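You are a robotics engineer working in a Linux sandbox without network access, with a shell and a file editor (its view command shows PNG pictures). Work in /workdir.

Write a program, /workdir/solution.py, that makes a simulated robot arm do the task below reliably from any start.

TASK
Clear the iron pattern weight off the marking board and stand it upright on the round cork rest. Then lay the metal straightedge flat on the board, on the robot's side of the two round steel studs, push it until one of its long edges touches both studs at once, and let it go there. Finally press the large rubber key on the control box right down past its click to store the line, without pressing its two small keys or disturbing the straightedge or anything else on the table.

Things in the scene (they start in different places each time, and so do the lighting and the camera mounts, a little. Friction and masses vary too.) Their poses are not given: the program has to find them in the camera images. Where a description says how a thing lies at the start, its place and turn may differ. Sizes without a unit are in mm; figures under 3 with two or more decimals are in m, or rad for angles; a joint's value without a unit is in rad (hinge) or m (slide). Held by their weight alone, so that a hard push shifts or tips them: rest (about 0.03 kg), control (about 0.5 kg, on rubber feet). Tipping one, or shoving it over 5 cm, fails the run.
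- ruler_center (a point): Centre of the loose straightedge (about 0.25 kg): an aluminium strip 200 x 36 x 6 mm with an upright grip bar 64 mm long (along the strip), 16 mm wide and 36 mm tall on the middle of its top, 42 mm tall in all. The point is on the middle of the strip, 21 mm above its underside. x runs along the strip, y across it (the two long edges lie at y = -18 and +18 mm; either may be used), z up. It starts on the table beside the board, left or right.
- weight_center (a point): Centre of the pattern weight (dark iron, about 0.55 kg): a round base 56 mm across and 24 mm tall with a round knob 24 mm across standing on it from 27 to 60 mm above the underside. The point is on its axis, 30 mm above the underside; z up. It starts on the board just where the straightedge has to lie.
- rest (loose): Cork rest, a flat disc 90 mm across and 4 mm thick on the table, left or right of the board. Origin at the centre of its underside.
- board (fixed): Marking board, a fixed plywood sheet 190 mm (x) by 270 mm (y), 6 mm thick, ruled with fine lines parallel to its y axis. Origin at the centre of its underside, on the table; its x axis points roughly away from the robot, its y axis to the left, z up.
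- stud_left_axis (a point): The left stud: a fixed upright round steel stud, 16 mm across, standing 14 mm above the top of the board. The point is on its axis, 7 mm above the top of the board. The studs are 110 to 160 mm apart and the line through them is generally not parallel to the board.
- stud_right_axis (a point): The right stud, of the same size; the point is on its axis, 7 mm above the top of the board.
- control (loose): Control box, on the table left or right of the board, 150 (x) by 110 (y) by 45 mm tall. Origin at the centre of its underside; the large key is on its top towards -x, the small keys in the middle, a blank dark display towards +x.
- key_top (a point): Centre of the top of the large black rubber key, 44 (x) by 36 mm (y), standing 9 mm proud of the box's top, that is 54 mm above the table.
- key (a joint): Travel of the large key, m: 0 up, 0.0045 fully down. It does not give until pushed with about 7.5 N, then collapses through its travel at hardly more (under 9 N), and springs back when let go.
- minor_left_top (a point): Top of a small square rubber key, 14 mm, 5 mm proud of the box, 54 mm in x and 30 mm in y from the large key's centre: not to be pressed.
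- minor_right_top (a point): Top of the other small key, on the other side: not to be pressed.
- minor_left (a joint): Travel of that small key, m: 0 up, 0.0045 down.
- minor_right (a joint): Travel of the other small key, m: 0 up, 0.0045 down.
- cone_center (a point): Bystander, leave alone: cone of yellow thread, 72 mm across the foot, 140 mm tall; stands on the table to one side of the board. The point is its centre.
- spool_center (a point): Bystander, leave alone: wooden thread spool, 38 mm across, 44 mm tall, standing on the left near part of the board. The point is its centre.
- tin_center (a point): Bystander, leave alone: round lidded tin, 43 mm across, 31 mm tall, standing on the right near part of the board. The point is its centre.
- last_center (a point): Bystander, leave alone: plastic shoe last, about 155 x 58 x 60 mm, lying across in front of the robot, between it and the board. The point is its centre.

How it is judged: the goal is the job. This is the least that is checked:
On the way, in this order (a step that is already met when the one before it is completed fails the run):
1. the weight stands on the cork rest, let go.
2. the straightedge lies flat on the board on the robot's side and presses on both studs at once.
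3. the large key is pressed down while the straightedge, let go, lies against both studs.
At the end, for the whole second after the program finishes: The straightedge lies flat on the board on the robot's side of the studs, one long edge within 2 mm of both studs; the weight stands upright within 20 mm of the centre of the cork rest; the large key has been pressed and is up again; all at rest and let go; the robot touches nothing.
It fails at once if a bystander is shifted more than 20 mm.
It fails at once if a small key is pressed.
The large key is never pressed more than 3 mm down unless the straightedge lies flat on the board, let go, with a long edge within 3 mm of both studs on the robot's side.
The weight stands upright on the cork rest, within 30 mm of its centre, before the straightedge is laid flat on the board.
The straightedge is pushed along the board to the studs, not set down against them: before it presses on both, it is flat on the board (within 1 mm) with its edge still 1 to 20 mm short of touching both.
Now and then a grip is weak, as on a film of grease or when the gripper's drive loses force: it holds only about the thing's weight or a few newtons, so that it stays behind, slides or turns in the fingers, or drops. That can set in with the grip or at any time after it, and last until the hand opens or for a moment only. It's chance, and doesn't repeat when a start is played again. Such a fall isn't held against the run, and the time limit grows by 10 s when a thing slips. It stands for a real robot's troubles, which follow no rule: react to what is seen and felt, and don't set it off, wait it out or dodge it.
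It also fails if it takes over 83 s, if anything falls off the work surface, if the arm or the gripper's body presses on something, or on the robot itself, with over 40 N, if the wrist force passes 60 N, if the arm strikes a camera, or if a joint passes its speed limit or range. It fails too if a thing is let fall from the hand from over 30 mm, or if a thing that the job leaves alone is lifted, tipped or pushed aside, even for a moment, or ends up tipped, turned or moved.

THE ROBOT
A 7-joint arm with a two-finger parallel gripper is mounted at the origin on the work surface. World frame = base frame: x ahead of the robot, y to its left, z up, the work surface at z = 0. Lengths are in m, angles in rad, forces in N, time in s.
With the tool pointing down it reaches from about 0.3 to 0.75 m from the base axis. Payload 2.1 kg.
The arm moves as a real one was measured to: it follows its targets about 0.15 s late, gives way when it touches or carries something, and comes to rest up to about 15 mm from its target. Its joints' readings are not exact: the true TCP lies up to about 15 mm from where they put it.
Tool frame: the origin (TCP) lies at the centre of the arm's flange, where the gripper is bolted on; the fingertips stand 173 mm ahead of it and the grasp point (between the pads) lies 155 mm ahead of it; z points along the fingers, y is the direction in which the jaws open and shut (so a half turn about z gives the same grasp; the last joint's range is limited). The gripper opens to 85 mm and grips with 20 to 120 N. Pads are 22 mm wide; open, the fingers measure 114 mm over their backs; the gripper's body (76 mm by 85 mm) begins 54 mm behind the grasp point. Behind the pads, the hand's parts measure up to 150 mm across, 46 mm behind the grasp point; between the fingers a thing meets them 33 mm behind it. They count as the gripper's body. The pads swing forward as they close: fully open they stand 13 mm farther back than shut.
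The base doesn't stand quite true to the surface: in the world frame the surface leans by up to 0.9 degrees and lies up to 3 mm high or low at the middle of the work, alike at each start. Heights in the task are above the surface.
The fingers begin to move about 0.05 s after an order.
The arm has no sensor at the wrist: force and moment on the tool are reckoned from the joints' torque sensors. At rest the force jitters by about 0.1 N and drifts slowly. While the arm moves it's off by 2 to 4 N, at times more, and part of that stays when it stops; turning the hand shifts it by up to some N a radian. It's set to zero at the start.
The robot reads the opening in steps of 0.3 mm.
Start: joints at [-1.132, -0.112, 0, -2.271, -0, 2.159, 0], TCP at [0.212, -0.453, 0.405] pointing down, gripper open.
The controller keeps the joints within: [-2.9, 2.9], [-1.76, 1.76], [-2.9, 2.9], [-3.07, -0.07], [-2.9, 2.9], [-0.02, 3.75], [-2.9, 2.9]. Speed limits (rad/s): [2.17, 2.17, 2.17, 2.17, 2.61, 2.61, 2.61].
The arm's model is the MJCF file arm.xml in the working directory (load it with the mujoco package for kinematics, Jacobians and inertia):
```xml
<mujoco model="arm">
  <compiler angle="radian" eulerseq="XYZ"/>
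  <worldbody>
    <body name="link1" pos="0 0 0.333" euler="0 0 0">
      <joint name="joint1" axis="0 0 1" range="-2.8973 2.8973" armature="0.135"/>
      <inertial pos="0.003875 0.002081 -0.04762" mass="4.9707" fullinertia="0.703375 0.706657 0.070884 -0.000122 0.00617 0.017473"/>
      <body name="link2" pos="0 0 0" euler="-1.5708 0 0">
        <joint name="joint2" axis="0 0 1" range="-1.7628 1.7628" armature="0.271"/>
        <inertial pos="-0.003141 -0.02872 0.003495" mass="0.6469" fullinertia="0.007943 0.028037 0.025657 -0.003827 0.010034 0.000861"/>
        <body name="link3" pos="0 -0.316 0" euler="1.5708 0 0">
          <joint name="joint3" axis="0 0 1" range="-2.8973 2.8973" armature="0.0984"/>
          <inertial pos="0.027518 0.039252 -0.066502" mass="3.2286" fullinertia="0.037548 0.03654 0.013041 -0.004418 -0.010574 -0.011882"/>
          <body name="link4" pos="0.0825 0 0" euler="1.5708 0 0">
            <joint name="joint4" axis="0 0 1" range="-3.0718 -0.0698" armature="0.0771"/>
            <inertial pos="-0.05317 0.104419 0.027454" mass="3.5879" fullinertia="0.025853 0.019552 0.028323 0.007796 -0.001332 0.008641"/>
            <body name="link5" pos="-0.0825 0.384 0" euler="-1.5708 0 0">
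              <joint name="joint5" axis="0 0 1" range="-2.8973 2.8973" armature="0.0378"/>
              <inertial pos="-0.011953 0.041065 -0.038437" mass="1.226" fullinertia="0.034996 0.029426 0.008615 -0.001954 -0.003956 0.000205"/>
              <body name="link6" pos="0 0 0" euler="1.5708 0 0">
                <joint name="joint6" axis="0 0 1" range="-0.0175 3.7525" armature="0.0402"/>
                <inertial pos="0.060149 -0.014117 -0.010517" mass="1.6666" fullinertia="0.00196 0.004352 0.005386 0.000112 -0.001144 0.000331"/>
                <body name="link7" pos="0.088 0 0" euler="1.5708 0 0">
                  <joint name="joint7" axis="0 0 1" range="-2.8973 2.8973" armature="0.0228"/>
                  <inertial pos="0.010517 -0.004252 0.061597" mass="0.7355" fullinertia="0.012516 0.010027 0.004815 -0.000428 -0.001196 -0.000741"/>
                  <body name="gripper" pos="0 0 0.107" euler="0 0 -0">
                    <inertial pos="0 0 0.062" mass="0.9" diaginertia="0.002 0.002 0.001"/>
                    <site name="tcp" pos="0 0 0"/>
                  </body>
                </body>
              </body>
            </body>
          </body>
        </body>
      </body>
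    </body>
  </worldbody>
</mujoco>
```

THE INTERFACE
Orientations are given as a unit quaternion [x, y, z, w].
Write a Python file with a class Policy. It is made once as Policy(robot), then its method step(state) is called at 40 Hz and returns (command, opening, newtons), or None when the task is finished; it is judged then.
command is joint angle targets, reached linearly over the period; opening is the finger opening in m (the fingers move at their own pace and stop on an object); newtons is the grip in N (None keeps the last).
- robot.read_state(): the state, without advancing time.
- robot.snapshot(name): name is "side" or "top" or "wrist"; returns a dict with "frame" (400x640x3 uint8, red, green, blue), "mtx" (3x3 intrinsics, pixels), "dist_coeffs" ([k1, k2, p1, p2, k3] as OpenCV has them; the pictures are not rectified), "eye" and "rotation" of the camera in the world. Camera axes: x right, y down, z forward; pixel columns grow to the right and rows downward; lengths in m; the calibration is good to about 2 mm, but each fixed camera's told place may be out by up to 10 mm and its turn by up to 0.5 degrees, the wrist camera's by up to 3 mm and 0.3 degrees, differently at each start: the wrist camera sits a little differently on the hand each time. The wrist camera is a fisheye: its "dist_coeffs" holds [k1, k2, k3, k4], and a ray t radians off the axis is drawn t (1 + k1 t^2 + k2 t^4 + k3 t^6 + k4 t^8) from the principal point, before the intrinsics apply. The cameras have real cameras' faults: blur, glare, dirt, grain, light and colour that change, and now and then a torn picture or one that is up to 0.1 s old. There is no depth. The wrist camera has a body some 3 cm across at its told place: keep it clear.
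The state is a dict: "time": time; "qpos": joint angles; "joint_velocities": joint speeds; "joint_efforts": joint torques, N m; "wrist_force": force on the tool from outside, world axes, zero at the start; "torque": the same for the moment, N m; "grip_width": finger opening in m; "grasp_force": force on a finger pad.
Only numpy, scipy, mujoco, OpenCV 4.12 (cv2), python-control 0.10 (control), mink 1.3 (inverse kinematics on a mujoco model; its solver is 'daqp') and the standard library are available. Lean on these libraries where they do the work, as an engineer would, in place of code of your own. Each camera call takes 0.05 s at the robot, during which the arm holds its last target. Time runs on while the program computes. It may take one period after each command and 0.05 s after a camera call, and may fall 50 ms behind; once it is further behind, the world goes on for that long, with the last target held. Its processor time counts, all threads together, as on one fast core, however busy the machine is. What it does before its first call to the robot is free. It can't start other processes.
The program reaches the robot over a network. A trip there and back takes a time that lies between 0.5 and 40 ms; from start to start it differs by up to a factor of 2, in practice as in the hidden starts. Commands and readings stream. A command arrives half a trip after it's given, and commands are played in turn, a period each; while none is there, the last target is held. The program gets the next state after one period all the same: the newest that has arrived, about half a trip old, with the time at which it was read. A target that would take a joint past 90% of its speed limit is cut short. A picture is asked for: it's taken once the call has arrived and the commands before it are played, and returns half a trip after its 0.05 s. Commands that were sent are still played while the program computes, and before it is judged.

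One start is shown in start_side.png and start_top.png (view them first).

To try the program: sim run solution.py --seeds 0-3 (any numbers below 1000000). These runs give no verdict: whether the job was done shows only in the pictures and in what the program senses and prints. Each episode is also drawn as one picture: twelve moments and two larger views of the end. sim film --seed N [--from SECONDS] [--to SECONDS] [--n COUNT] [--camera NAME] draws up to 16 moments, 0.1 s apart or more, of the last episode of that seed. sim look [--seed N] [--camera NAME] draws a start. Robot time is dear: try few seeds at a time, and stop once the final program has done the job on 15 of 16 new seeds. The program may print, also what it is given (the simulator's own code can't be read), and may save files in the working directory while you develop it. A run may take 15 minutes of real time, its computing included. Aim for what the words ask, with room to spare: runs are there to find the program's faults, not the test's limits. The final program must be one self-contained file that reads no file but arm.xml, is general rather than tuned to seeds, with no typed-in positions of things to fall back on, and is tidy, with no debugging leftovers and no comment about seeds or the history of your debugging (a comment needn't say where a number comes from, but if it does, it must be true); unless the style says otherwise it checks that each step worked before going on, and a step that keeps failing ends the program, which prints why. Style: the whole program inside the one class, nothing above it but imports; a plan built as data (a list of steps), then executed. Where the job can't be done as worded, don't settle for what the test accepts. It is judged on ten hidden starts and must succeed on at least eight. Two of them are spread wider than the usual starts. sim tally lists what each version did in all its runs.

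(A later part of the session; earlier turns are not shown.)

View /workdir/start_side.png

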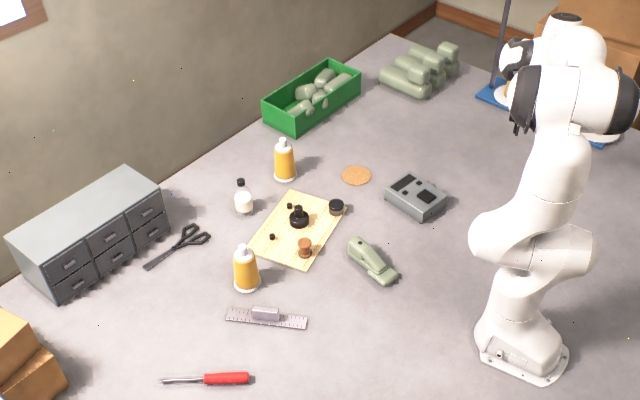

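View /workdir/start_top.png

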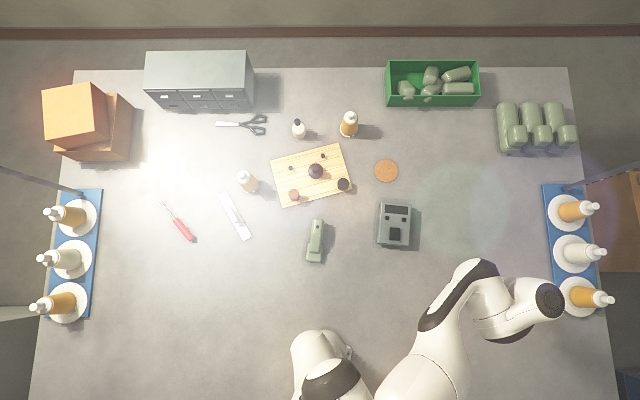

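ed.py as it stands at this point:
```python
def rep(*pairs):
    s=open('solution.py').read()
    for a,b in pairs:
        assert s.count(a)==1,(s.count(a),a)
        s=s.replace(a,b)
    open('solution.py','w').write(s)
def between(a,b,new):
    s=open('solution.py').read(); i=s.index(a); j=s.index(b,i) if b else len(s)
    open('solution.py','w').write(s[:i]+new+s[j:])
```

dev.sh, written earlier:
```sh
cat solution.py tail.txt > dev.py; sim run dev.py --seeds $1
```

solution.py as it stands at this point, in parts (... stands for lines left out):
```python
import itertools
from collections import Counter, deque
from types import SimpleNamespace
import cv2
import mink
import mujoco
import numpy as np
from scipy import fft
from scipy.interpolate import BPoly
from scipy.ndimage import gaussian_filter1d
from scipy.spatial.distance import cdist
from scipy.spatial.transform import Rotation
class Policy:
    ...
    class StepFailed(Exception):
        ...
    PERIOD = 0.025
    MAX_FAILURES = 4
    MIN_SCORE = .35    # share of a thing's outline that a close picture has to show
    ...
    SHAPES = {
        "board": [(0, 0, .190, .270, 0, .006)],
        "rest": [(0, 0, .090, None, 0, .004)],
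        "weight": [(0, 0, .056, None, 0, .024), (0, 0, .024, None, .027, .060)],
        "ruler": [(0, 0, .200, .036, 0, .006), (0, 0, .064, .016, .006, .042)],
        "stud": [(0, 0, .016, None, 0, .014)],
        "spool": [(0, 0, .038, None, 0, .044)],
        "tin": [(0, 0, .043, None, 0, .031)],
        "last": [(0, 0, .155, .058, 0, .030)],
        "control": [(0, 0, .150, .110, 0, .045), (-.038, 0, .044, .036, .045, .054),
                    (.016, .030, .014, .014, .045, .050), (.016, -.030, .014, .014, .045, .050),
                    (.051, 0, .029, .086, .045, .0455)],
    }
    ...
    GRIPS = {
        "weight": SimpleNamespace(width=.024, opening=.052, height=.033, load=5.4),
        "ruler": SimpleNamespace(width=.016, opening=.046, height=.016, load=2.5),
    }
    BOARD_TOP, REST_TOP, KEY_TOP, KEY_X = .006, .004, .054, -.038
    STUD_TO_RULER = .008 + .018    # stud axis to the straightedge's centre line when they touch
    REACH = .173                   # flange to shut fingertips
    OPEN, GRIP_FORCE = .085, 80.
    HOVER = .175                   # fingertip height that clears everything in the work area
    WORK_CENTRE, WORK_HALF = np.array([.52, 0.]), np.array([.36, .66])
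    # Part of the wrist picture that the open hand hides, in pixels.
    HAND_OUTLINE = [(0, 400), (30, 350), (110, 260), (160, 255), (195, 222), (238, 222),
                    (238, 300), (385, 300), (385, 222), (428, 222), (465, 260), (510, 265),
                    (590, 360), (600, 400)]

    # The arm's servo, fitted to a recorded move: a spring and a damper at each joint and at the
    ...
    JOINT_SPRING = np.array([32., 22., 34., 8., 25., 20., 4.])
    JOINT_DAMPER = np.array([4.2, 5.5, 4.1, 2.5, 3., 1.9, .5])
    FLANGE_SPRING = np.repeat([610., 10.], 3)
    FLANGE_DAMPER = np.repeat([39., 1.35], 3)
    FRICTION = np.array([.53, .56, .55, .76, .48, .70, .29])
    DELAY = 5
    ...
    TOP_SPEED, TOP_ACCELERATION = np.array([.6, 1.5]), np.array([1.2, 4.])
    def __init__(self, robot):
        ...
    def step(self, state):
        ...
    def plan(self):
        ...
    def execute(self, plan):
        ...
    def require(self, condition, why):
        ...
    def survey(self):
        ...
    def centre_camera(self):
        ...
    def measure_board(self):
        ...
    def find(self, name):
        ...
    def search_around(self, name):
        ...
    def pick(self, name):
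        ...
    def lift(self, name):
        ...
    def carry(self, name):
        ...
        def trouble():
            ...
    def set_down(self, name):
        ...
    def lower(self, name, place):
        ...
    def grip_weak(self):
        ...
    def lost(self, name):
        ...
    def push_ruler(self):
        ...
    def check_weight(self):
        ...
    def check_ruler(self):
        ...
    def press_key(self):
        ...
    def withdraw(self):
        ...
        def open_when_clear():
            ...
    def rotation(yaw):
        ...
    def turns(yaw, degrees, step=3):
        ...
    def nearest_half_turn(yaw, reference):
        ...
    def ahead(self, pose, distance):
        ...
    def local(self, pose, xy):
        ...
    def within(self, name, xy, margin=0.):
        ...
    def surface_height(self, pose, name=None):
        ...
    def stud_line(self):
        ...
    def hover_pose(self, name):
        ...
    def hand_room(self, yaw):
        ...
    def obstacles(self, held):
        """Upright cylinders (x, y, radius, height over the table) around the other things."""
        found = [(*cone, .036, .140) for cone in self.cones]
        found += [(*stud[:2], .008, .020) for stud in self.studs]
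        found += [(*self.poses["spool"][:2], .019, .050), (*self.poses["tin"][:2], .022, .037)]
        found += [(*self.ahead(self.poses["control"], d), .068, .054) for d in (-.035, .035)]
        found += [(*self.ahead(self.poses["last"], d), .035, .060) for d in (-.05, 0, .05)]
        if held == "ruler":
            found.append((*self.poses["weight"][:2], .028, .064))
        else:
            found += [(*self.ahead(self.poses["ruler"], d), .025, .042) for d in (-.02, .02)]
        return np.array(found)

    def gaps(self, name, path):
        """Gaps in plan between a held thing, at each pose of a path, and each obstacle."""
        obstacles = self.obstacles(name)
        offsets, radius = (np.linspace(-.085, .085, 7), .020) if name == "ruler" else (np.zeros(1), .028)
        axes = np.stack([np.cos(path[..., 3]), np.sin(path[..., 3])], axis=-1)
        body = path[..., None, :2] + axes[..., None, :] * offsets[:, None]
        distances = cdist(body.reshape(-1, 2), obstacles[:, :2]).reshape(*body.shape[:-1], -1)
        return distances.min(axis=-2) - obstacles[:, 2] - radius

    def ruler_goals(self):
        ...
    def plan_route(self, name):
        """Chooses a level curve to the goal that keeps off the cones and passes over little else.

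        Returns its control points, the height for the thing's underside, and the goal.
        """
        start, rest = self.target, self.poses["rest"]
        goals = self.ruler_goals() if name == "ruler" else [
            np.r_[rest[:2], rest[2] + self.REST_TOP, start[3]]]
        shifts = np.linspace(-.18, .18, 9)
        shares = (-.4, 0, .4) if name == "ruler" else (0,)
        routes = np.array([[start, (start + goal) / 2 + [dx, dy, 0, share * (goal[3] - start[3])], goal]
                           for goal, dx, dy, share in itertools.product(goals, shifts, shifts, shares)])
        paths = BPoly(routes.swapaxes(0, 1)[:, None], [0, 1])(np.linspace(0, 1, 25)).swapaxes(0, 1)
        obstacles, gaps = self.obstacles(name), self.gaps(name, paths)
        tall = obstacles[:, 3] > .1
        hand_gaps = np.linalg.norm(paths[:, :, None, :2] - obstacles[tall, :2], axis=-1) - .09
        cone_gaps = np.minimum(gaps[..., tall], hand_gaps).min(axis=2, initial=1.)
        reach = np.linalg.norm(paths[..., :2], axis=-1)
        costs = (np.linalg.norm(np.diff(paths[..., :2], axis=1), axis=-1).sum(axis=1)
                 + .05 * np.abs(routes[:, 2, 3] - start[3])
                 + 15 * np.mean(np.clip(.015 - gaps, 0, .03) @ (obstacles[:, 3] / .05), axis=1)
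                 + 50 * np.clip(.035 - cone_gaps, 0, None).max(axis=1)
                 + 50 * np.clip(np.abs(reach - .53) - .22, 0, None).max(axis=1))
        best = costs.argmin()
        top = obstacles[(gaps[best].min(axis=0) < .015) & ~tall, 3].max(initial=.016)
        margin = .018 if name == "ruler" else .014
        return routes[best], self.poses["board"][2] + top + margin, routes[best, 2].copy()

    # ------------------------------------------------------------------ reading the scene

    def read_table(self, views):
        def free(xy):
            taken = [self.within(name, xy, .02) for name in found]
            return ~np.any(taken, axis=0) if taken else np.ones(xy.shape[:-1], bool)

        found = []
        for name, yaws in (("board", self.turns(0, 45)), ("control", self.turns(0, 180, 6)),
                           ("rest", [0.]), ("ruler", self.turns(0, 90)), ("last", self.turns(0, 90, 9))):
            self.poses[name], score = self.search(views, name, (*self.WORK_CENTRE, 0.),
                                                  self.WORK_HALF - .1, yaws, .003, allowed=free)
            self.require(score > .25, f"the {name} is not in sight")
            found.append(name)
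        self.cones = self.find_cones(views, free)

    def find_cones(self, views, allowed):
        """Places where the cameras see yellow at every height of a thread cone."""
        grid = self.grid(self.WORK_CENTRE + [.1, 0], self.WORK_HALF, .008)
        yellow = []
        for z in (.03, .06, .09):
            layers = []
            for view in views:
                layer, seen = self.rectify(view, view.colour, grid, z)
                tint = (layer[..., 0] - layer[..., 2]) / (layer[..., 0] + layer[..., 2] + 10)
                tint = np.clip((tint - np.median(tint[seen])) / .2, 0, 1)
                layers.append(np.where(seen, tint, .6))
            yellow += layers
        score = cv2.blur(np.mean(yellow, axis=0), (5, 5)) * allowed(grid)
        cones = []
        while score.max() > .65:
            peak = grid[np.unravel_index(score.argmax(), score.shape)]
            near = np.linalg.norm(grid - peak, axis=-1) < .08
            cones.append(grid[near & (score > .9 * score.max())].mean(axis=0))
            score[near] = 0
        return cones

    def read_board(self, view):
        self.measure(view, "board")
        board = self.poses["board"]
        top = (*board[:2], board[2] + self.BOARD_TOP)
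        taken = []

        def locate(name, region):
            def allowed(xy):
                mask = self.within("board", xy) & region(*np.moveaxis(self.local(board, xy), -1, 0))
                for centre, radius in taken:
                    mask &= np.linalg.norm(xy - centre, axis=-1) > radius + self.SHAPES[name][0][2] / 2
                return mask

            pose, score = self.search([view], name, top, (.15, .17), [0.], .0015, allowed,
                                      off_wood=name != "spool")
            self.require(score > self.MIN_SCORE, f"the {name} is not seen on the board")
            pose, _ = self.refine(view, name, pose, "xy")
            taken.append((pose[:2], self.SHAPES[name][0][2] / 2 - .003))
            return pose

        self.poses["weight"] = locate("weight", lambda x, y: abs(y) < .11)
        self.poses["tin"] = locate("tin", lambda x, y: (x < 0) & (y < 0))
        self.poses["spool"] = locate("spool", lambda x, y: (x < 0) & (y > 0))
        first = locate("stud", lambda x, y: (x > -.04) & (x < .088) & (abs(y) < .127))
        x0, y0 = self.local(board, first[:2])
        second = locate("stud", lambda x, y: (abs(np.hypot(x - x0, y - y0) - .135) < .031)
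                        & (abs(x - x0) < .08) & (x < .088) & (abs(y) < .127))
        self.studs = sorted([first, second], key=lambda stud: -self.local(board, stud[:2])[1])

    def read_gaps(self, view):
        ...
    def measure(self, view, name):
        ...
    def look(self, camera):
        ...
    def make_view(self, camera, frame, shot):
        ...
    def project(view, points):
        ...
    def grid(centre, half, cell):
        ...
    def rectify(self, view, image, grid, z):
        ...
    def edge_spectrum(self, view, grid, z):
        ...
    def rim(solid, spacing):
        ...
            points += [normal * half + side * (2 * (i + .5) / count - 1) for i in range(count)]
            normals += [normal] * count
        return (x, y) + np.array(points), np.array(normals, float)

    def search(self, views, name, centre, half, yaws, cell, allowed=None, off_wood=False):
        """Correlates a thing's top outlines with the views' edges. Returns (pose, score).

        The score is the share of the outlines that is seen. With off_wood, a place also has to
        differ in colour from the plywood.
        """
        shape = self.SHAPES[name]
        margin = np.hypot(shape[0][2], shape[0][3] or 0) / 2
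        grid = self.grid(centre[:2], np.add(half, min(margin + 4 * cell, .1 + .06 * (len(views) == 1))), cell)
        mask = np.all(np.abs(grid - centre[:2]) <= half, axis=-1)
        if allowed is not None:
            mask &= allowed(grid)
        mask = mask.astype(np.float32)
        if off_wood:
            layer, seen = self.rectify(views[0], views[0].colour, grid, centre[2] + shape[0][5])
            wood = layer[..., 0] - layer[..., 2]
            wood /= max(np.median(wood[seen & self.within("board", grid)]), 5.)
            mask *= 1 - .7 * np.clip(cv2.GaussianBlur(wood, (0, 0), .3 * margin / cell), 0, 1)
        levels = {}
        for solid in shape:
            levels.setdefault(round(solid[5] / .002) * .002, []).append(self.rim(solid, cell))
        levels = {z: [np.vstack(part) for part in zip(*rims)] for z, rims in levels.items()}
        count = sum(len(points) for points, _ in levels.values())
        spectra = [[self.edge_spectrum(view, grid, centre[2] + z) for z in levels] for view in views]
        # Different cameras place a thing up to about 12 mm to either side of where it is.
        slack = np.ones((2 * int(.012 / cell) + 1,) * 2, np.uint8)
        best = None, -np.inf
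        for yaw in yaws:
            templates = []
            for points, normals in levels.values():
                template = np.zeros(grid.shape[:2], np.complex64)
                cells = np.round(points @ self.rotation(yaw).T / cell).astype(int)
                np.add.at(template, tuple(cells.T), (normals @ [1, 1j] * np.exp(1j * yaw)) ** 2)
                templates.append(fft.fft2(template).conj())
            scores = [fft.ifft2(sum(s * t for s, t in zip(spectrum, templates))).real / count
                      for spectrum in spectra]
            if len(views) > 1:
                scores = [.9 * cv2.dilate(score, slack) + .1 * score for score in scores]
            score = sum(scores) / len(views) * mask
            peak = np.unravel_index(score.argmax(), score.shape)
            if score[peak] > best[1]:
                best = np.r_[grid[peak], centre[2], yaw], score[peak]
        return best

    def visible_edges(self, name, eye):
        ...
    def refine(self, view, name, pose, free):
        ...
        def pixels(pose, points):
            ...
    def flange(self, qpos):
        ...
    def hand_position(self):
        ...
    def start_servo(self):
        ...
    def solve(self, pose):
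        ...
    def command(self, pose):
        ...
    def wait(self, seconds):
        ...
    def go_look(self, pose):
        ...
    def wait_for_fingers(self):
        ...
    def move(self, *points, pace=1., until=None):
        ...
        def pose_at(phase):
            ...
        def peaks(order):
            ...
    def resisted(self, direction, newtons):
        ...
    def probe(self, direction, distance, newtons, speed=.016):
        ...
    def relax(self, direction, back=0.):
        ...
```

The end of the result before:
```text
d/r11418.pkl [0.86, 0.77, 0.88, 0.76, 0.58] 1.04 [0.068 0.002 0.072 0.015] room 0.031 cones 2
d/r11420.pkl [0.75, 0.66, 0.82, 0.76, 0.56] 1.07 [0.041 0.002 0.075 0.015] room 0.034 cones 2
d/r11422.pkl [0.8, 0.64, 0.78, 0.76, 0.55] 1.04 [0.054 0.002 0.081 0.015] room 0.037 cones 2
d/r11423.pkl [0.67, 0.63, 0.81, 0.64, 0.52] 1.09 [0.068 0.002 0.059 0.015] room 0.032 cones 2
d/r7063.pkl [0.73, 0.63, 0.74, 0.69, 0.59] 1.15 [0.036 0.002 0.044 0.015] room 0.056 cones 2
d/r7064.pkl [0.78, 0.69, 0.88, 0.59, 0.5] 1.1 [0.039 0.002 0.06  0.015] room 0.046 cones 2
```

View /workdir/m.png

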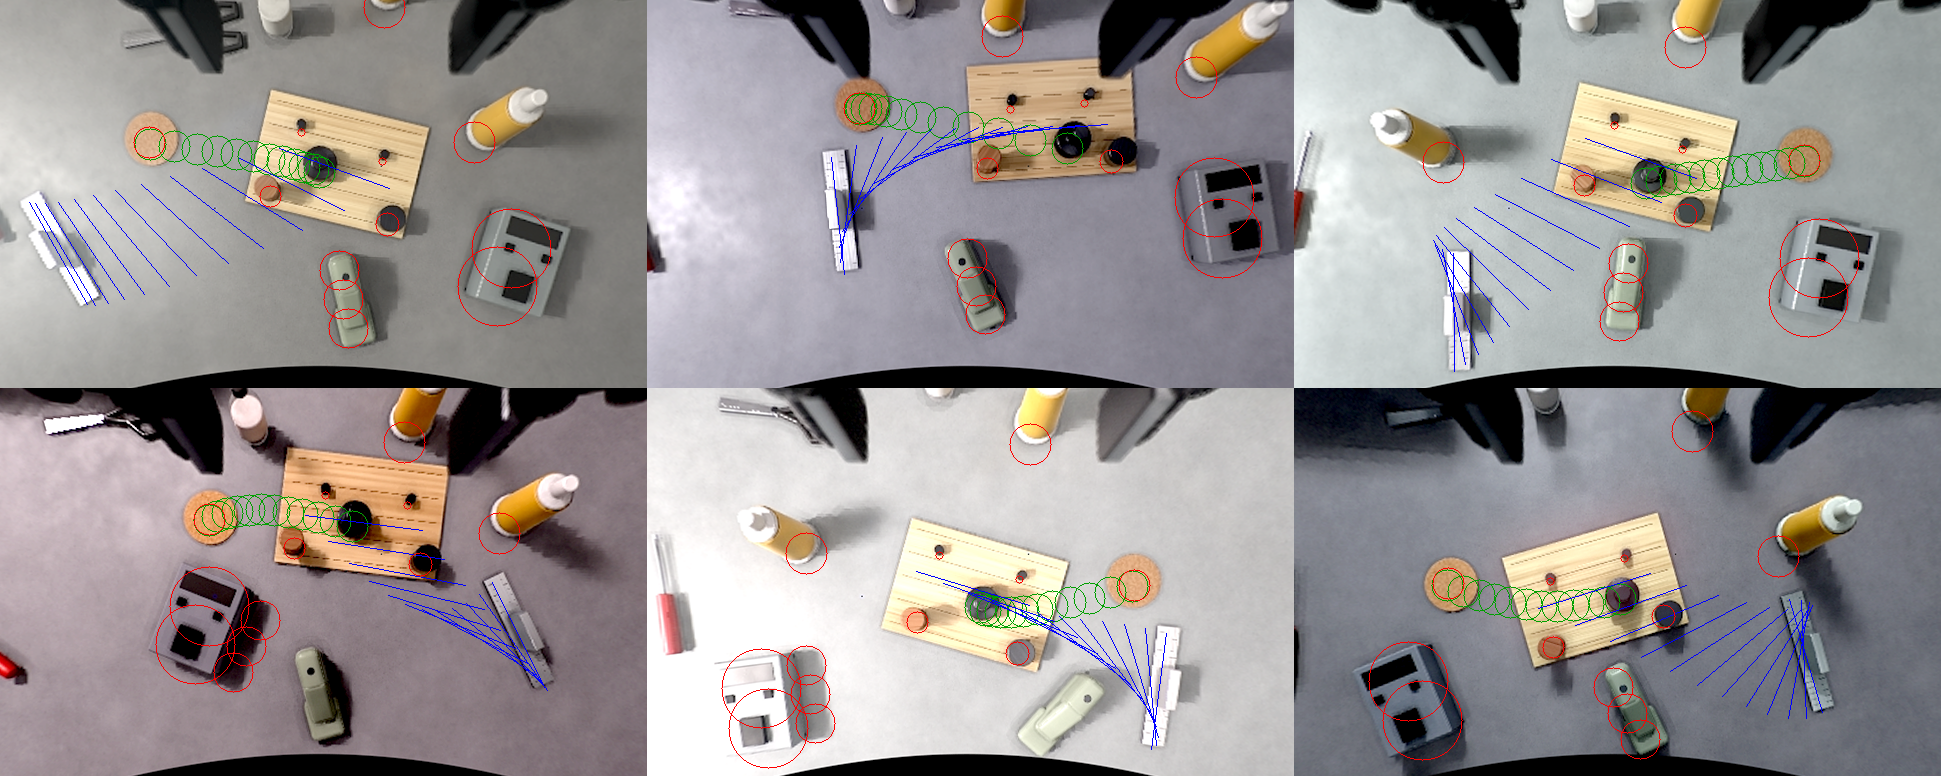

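```bash
cd /workdir; cat > e3.py <<'E'
from ed import *
between('    def read_table','    def read_board','''    def read_table(self, views):
        found = []

        def free(grid):
            return ~np.any([self.within(name, grid, .02) for name in found], axis=0)

        def free_and_green(grid):
            return free(grid) * (.4 + .6 * self.tint(views, grid, .03, (-.5, 1, -.5), .05))

        for name, yaws, allowed in (("board", self.turns(0, 45), None),
                                    ("control", self.turns(0, 180, 6), free),
                                    ("rest", [0.], free),
                                    ("ruler", self.turns(0, 90), free),
                                    ("last", self.turns(0, 90, 9), free_and_green)):
            self.poses[name], score = self.search(views, name, (*self.WORK_CENTRE, 0.),
                                                  self.WORK_HALF, yaws, .003, allowed)
            self.require(score > .25 or name == "last", f"the {name} is not in sight")
            found.append(name)
        self.cones = self.find_cones(views, free)

    def find_cones(self, views, allowed):
        """Places where the cameras see yellow at every height of a thread cone."""
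        grid = self.grid(self.WORK_CENTRE + [.1, 0], self.WORK_HALF + .1, .008)
        yellow = np.mean([self.tint(views, grid, z, (1, 0, -1), .4) for z in (.03, .06, .09)], axis=0)
        score = cv2.blur(yellow, (5, 5)) * allowed(grid)
        cones = []
        while score.max() > .65:
            peak = grid[np.unravel_index(score.argmax(), score.shape)]
            near = np.linalg.norm(grid - peak, axis=-1) < .08
            cones.append(grid[near & (score > .9 * score.max())].mean(axis=0))
            score[near] = 0
        return cones

    def tint(self, views, grid, z, mix, full):
        """How much more of a mix of red, green and blue than the table each place has, 0 to 1."""
        layers = []
        for view in views:
            layer, seen = self.rectify(view, view.colour, grid, z)
            tint = layer @ mix / (layer.mean(axis=-1) + 5)
            layers.append(np.where(seen, np.clip((tint - np.median(tint[seen])) / full, 0, 1), .6))
        return np.mean(layers, axis=0)

''')
rep(('np.array([.36, .66])','np.array([.28, .58])'),
('''        margin = np.hypot(shape[0][2], shape[0][3] or 0) / 2
        grid = self.grid(centre[:2], np.add(half, min(margin + 4 * cell, .1 + .06 * (len(views) == 1))), cell)
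        mask = np.all(np.abs(grid - centre[:2]) <= half, axis=-1)
        if allowed is not None:
            mask &= allowed(grid)
        mask = mask.astype(np.float32)
''','''        radius = np.hypot(shape[0][2], shape[0][3] or 0) / 2
        grid = self.grid(centre[:2], np.add(half, radius + 4 * cell), cell)
        mask = np.all(np.abs(grid - centre[:2]) <= half, axis=-1).astype(np.float32)
        if allowed is not None:
            mask *= allowed(grid)
'''),('.3 * margin / cell','.3 * radius / cell'),
('''        The score is the share of the outlines that is seen. With off_wood, a place also has to
        differ in colour from the plywood.''','''        The score is the share of the outlines that is seen, times allowed(place). With off_wood,
        it is also cut where a place has the colour of the plywood.'''),
('''        shifts = np.linspace(-.18, .18, 9)
        shares = (-.4, 0, .4) if name == "ruler" else (0,)
''','''        shifts = np.linspace(-.18, .18, 9 if name == "ruler" else 25)
        shares = (-.4, 0, .4) if name == "ruler" else (0,)
'''),
('''        costs = (''','''        # A route has to clear whatever it comes close to, unless it is as close at either end.
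        closest = np.minimum(.015, gaps[:, [0, -1]].min(axis=1) - .002).clip(.005)
        tops = np.max((gaps.min(axis=1) < closest) * obstacles[:, 3] * ~tall, axis=1, initial=.016)
        costs = ('''),
('''                 + .05 * np.abs(''','''                 + 6 * tops + .05 * np.abs('''),
('''        top = obstacles[(gaps[best].min(axis=0) < .015) & ~tall, 3].max(initial=.016)
''',''),('[2] + top + margin','[2] + tops[best] + margin'))
E
python e3.py; OMP_NUM_THREADS=1 python off2.py
```

View /workdir/m.png

```text
d/r11418.pkl [0.86, 0.77, 0.88, 0.76, 0.58] 1.35 [0.034 0.009 0.072 0.015] room 0.031 cones 2
d/r11420.pkl [0.75, 0.66, 0.82, 0.76, 0.55] 1.36 [0.041 0.009 0.045 0.015] room 0.034 cones 2
d/r11422.pkl [0.8, 0.64, 0.78, 0.76, 0.55] 1.32 [0.037 0.009 0.071 0.016] room 0.037 cones 2
d/r11423.pkl [0.67, 0.63, 0.81, 0.64, 0.51] 1.29 [0.038 0.008 0.059 0.015] room 0.032 cones 2
d/r7063.pkl [0.72, 0.63, 0.74, 0.69, 0.57] 1.3 [0.036 0.008 0.04  0.016] room 0.056 cones 2
d/r7064.pkl [0.78, 0.69, 0.88, 0.59, 0.5] 1.32 [0.039 0.009 0.06  0.016] room 0.046 cones 2
```

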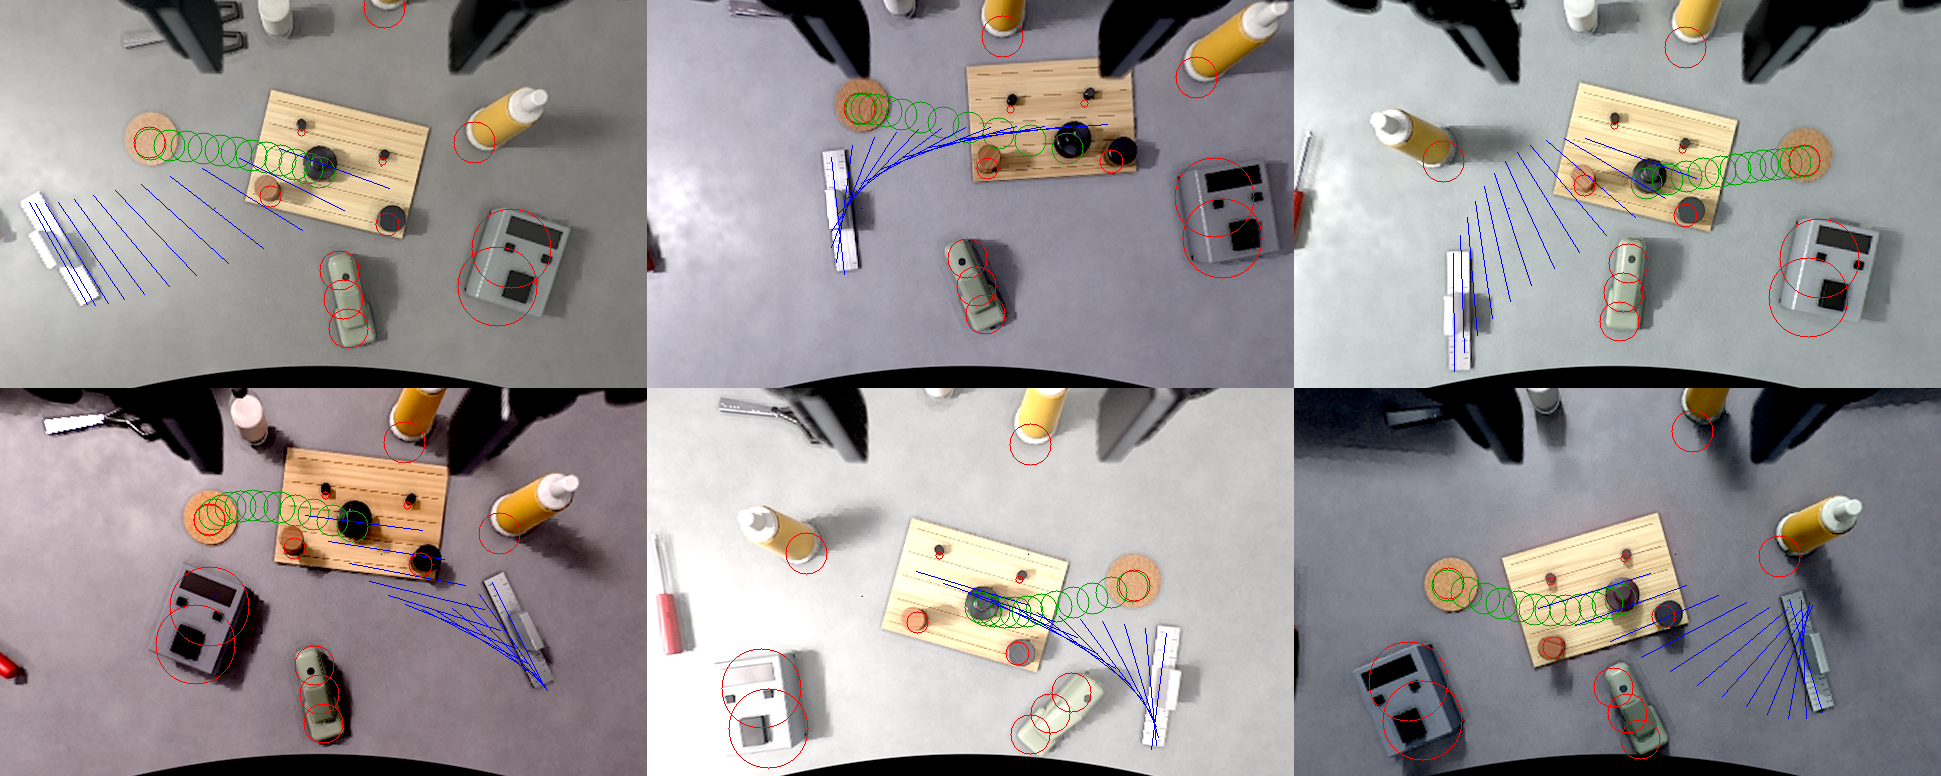

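```bash
cd /workdir; cat > e4.py <<'E'
from ed import *
rep(('d), .068, .054)','d), .080, .054)'),('d), .035, .060)','d), .045, .060)'),('d), .025, .042)','d), .035, .042)'),
('(np.linspace(-.085, .085, 7), .020)','(np.linspace(-.087, .087, 9), .022)'),('initial=.016','initial=.018'),
('"""Upright cylinders (x, y, radius, height over the table) around the other things."""','''"""Upright cylinders (x, y, radius, height over the table) around the other things.

        Those around things that are known only from the survey are drawn generously.
        """'''))
E
python e4.py; sh dev.sh 6-11
```

```text
seed 6: ran (46.18 s, 1.28 s of it while the program computed)
  peaks (forces smoothed over 0.04 s; joint_speed as a share of its limit): {'wrist_N': 16.51, 'joint_speed': 0.62}
  printed:
      19.5 probe stand weight True went 11.8 lag 7.1
      32.5 probe lay ruler True went 13.5 lag 7.7
      35.0 probe push ruler True went 14.5 lag 11.8
    gaps [-0.5 -0.8]
      43.1 probe press key True went 13.7 lag 2.1
      43.8 probe press key True went 4.7 lag 8.5
    44.9 s: all steps done and checked
    log 22977 cam [-1.4 -0.4] z [7.1, 7.1, 13.1, 2.9]  board:0.78 control:0.65 rest:0.83 ruler:0.69 last:0.52 | min close score (0.43, 'stud')
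seed 7: ran (44.73 s, 1.1 s of it while the program computed)
  peaks (forces smoothed over 0.04 s; joint_speed as a share of its limit): {'wrist_N': 14.8, 'joint_speed': 0.57}
  printed:
      18.6 probe stand weight True went 11.0 lag 3.7
      32.3 probe lay ruler True went 15.2 lag 4.4
      34.8 probe push ruler True went 14.5 lag 10.9
    gaps [-0.7 -0.4]
      41.6 probe press key True went 16.7 lag 2.6
      42.3 probe press key True went 4.8 lag 9.4
    43.4 s: all steps done and checked
    log 22979 cam [-2.2  1.6] z [5.6, 5.6, 11.6, 6.4]  board:0.89 control:0.71 rest:0.88 ruler:0.77 last:0.58 | min close score (0.57, 'stud')
seed 8: ran (44.76 s, 1.15 s of it while the program computed)
  peaks (forces smoothed over 0.04 s; joint_speed as a share of its limit): {'wrist_N': 23.64, 'joint_speed': 0.64}
  printed:
      18.7 probe stand weight True went 9.3 lag 6.3
      31.4 probe lay ruler True went 14.0 lag 7.7
      33.7 probe push ruler True went 16.4 lag 8.8
    gaps [-0.5 -0.2]
      41.8 probe press key True went 16.9 lag 2.4
      42.4 probe press key True went 4.5 lag 7.1
    43.4 s: all steps done and checked
    log 22982 cam [-2.4  0.6] z [5.2, 5.2, 11.2, 5.5]  board:0.83 control:0.71 rest:0.86 ruler:0.67 last:0.57 | min close score (0.59, 'stud')
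seed 9: ran (47.1 s, 1.17 s of it while the program computed)
  peaks (forces smoothed over 0.04 s; joint_speed as a share of its limit): {'wrist_N': 17.8, 'joint_speed': 0.73}
  printed:
      19.7 probe stand weight True went 11.0 lag 7.9
      32.6 probe lay ruler True went 13.7 lag 7.6
      35.1 probe push ruler True went 15.3 lag 12.3
    gaps [-0.8 -0. ]
      44.0 probe press key True went 13.4 lag 2.5
      44.7 probe press key True went 4.7 lag 9.8
    45.8 s: all steps done and checked
    log 22981 cam [-0.7 -1.4] z [5.6, 5.6, 11.6, 4.2]  board:0.75 control:0.64 rest:0.75 ruler:0.57 last:0.52 | min close score (0.59, 'ruler')
seed 10: ran (45.94 s, 1.23 s of it while the program computed)
  peaks (forces smoothed over 0.04 s; joint_speed as a share of its limit): {'wrist_N': 14.04, 'joint_speed': 0.6}
  printed:
      19.6 probe stand weight True went 10.4 lag 5.9
      32.1 probe lay ruler True went 14.6 lag 6.8
      34.6 probe push ruler True went 14.2 lag 11.7
    gaps [-0.6 -0.5]
      42.8 probe press key True went 13.9 lag 2.5
      43.5 probe press key True went 4.8 lag 9.7
    44.6 s: all steps done and checked
    log 31097 cam [-3.3  3.5] z [3.9, 3.9, 9.9, 3.9]  board:0.78 control:0.59 rest:0.82 ruler:0.75 last:0.52 | min close score (0.61, 'stud')
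seed 11: ran (44.62 s, 1.23 s of it while the program computed)
  peaks (forces smoothed over 0.04 s; joint_speed as a share of its limit): {'wrist_N': 15.39, 'joint_speed': 0.59}
  printed:
      19.2 probe stand weight True went 10.8 lag 5.8
      32.5 probe lay ruler True went 15.2 lag 6.4
      34.9 probe push ruler True went 15.7 lag 9.8
    gaps [-0.3 -0.7]
      41.5 probe press key True went 13.6 lag 2.4
      42.2 probe press key True went 4.8 lag 9.6
    43.3 s: all steps done and checked
    log 31100 cam [-3.9 -1.2] z [4.3, 4.3, 10.3, 3.5]  board:0.70 control:0.60 rest:0.78 ruler:0.58 last:0.59 | min close score (0.6, 'weight')
seed 6 drawn, picture: /workdir/pics/film_17_6.png
seed 7 drawn, picture: /workdir/pics/film_17_7.png
seed 8 drawn, picture: /workdir/pics/film_17_8.png
seed 9 drawn, picture: /workdir/pics/film_17_9.png
seed 10 drawn, picture: /workdir/pics/film_17_10.png
seed 11 drawn, picture: /workdir/pics/film_17_11.png
6 run
```

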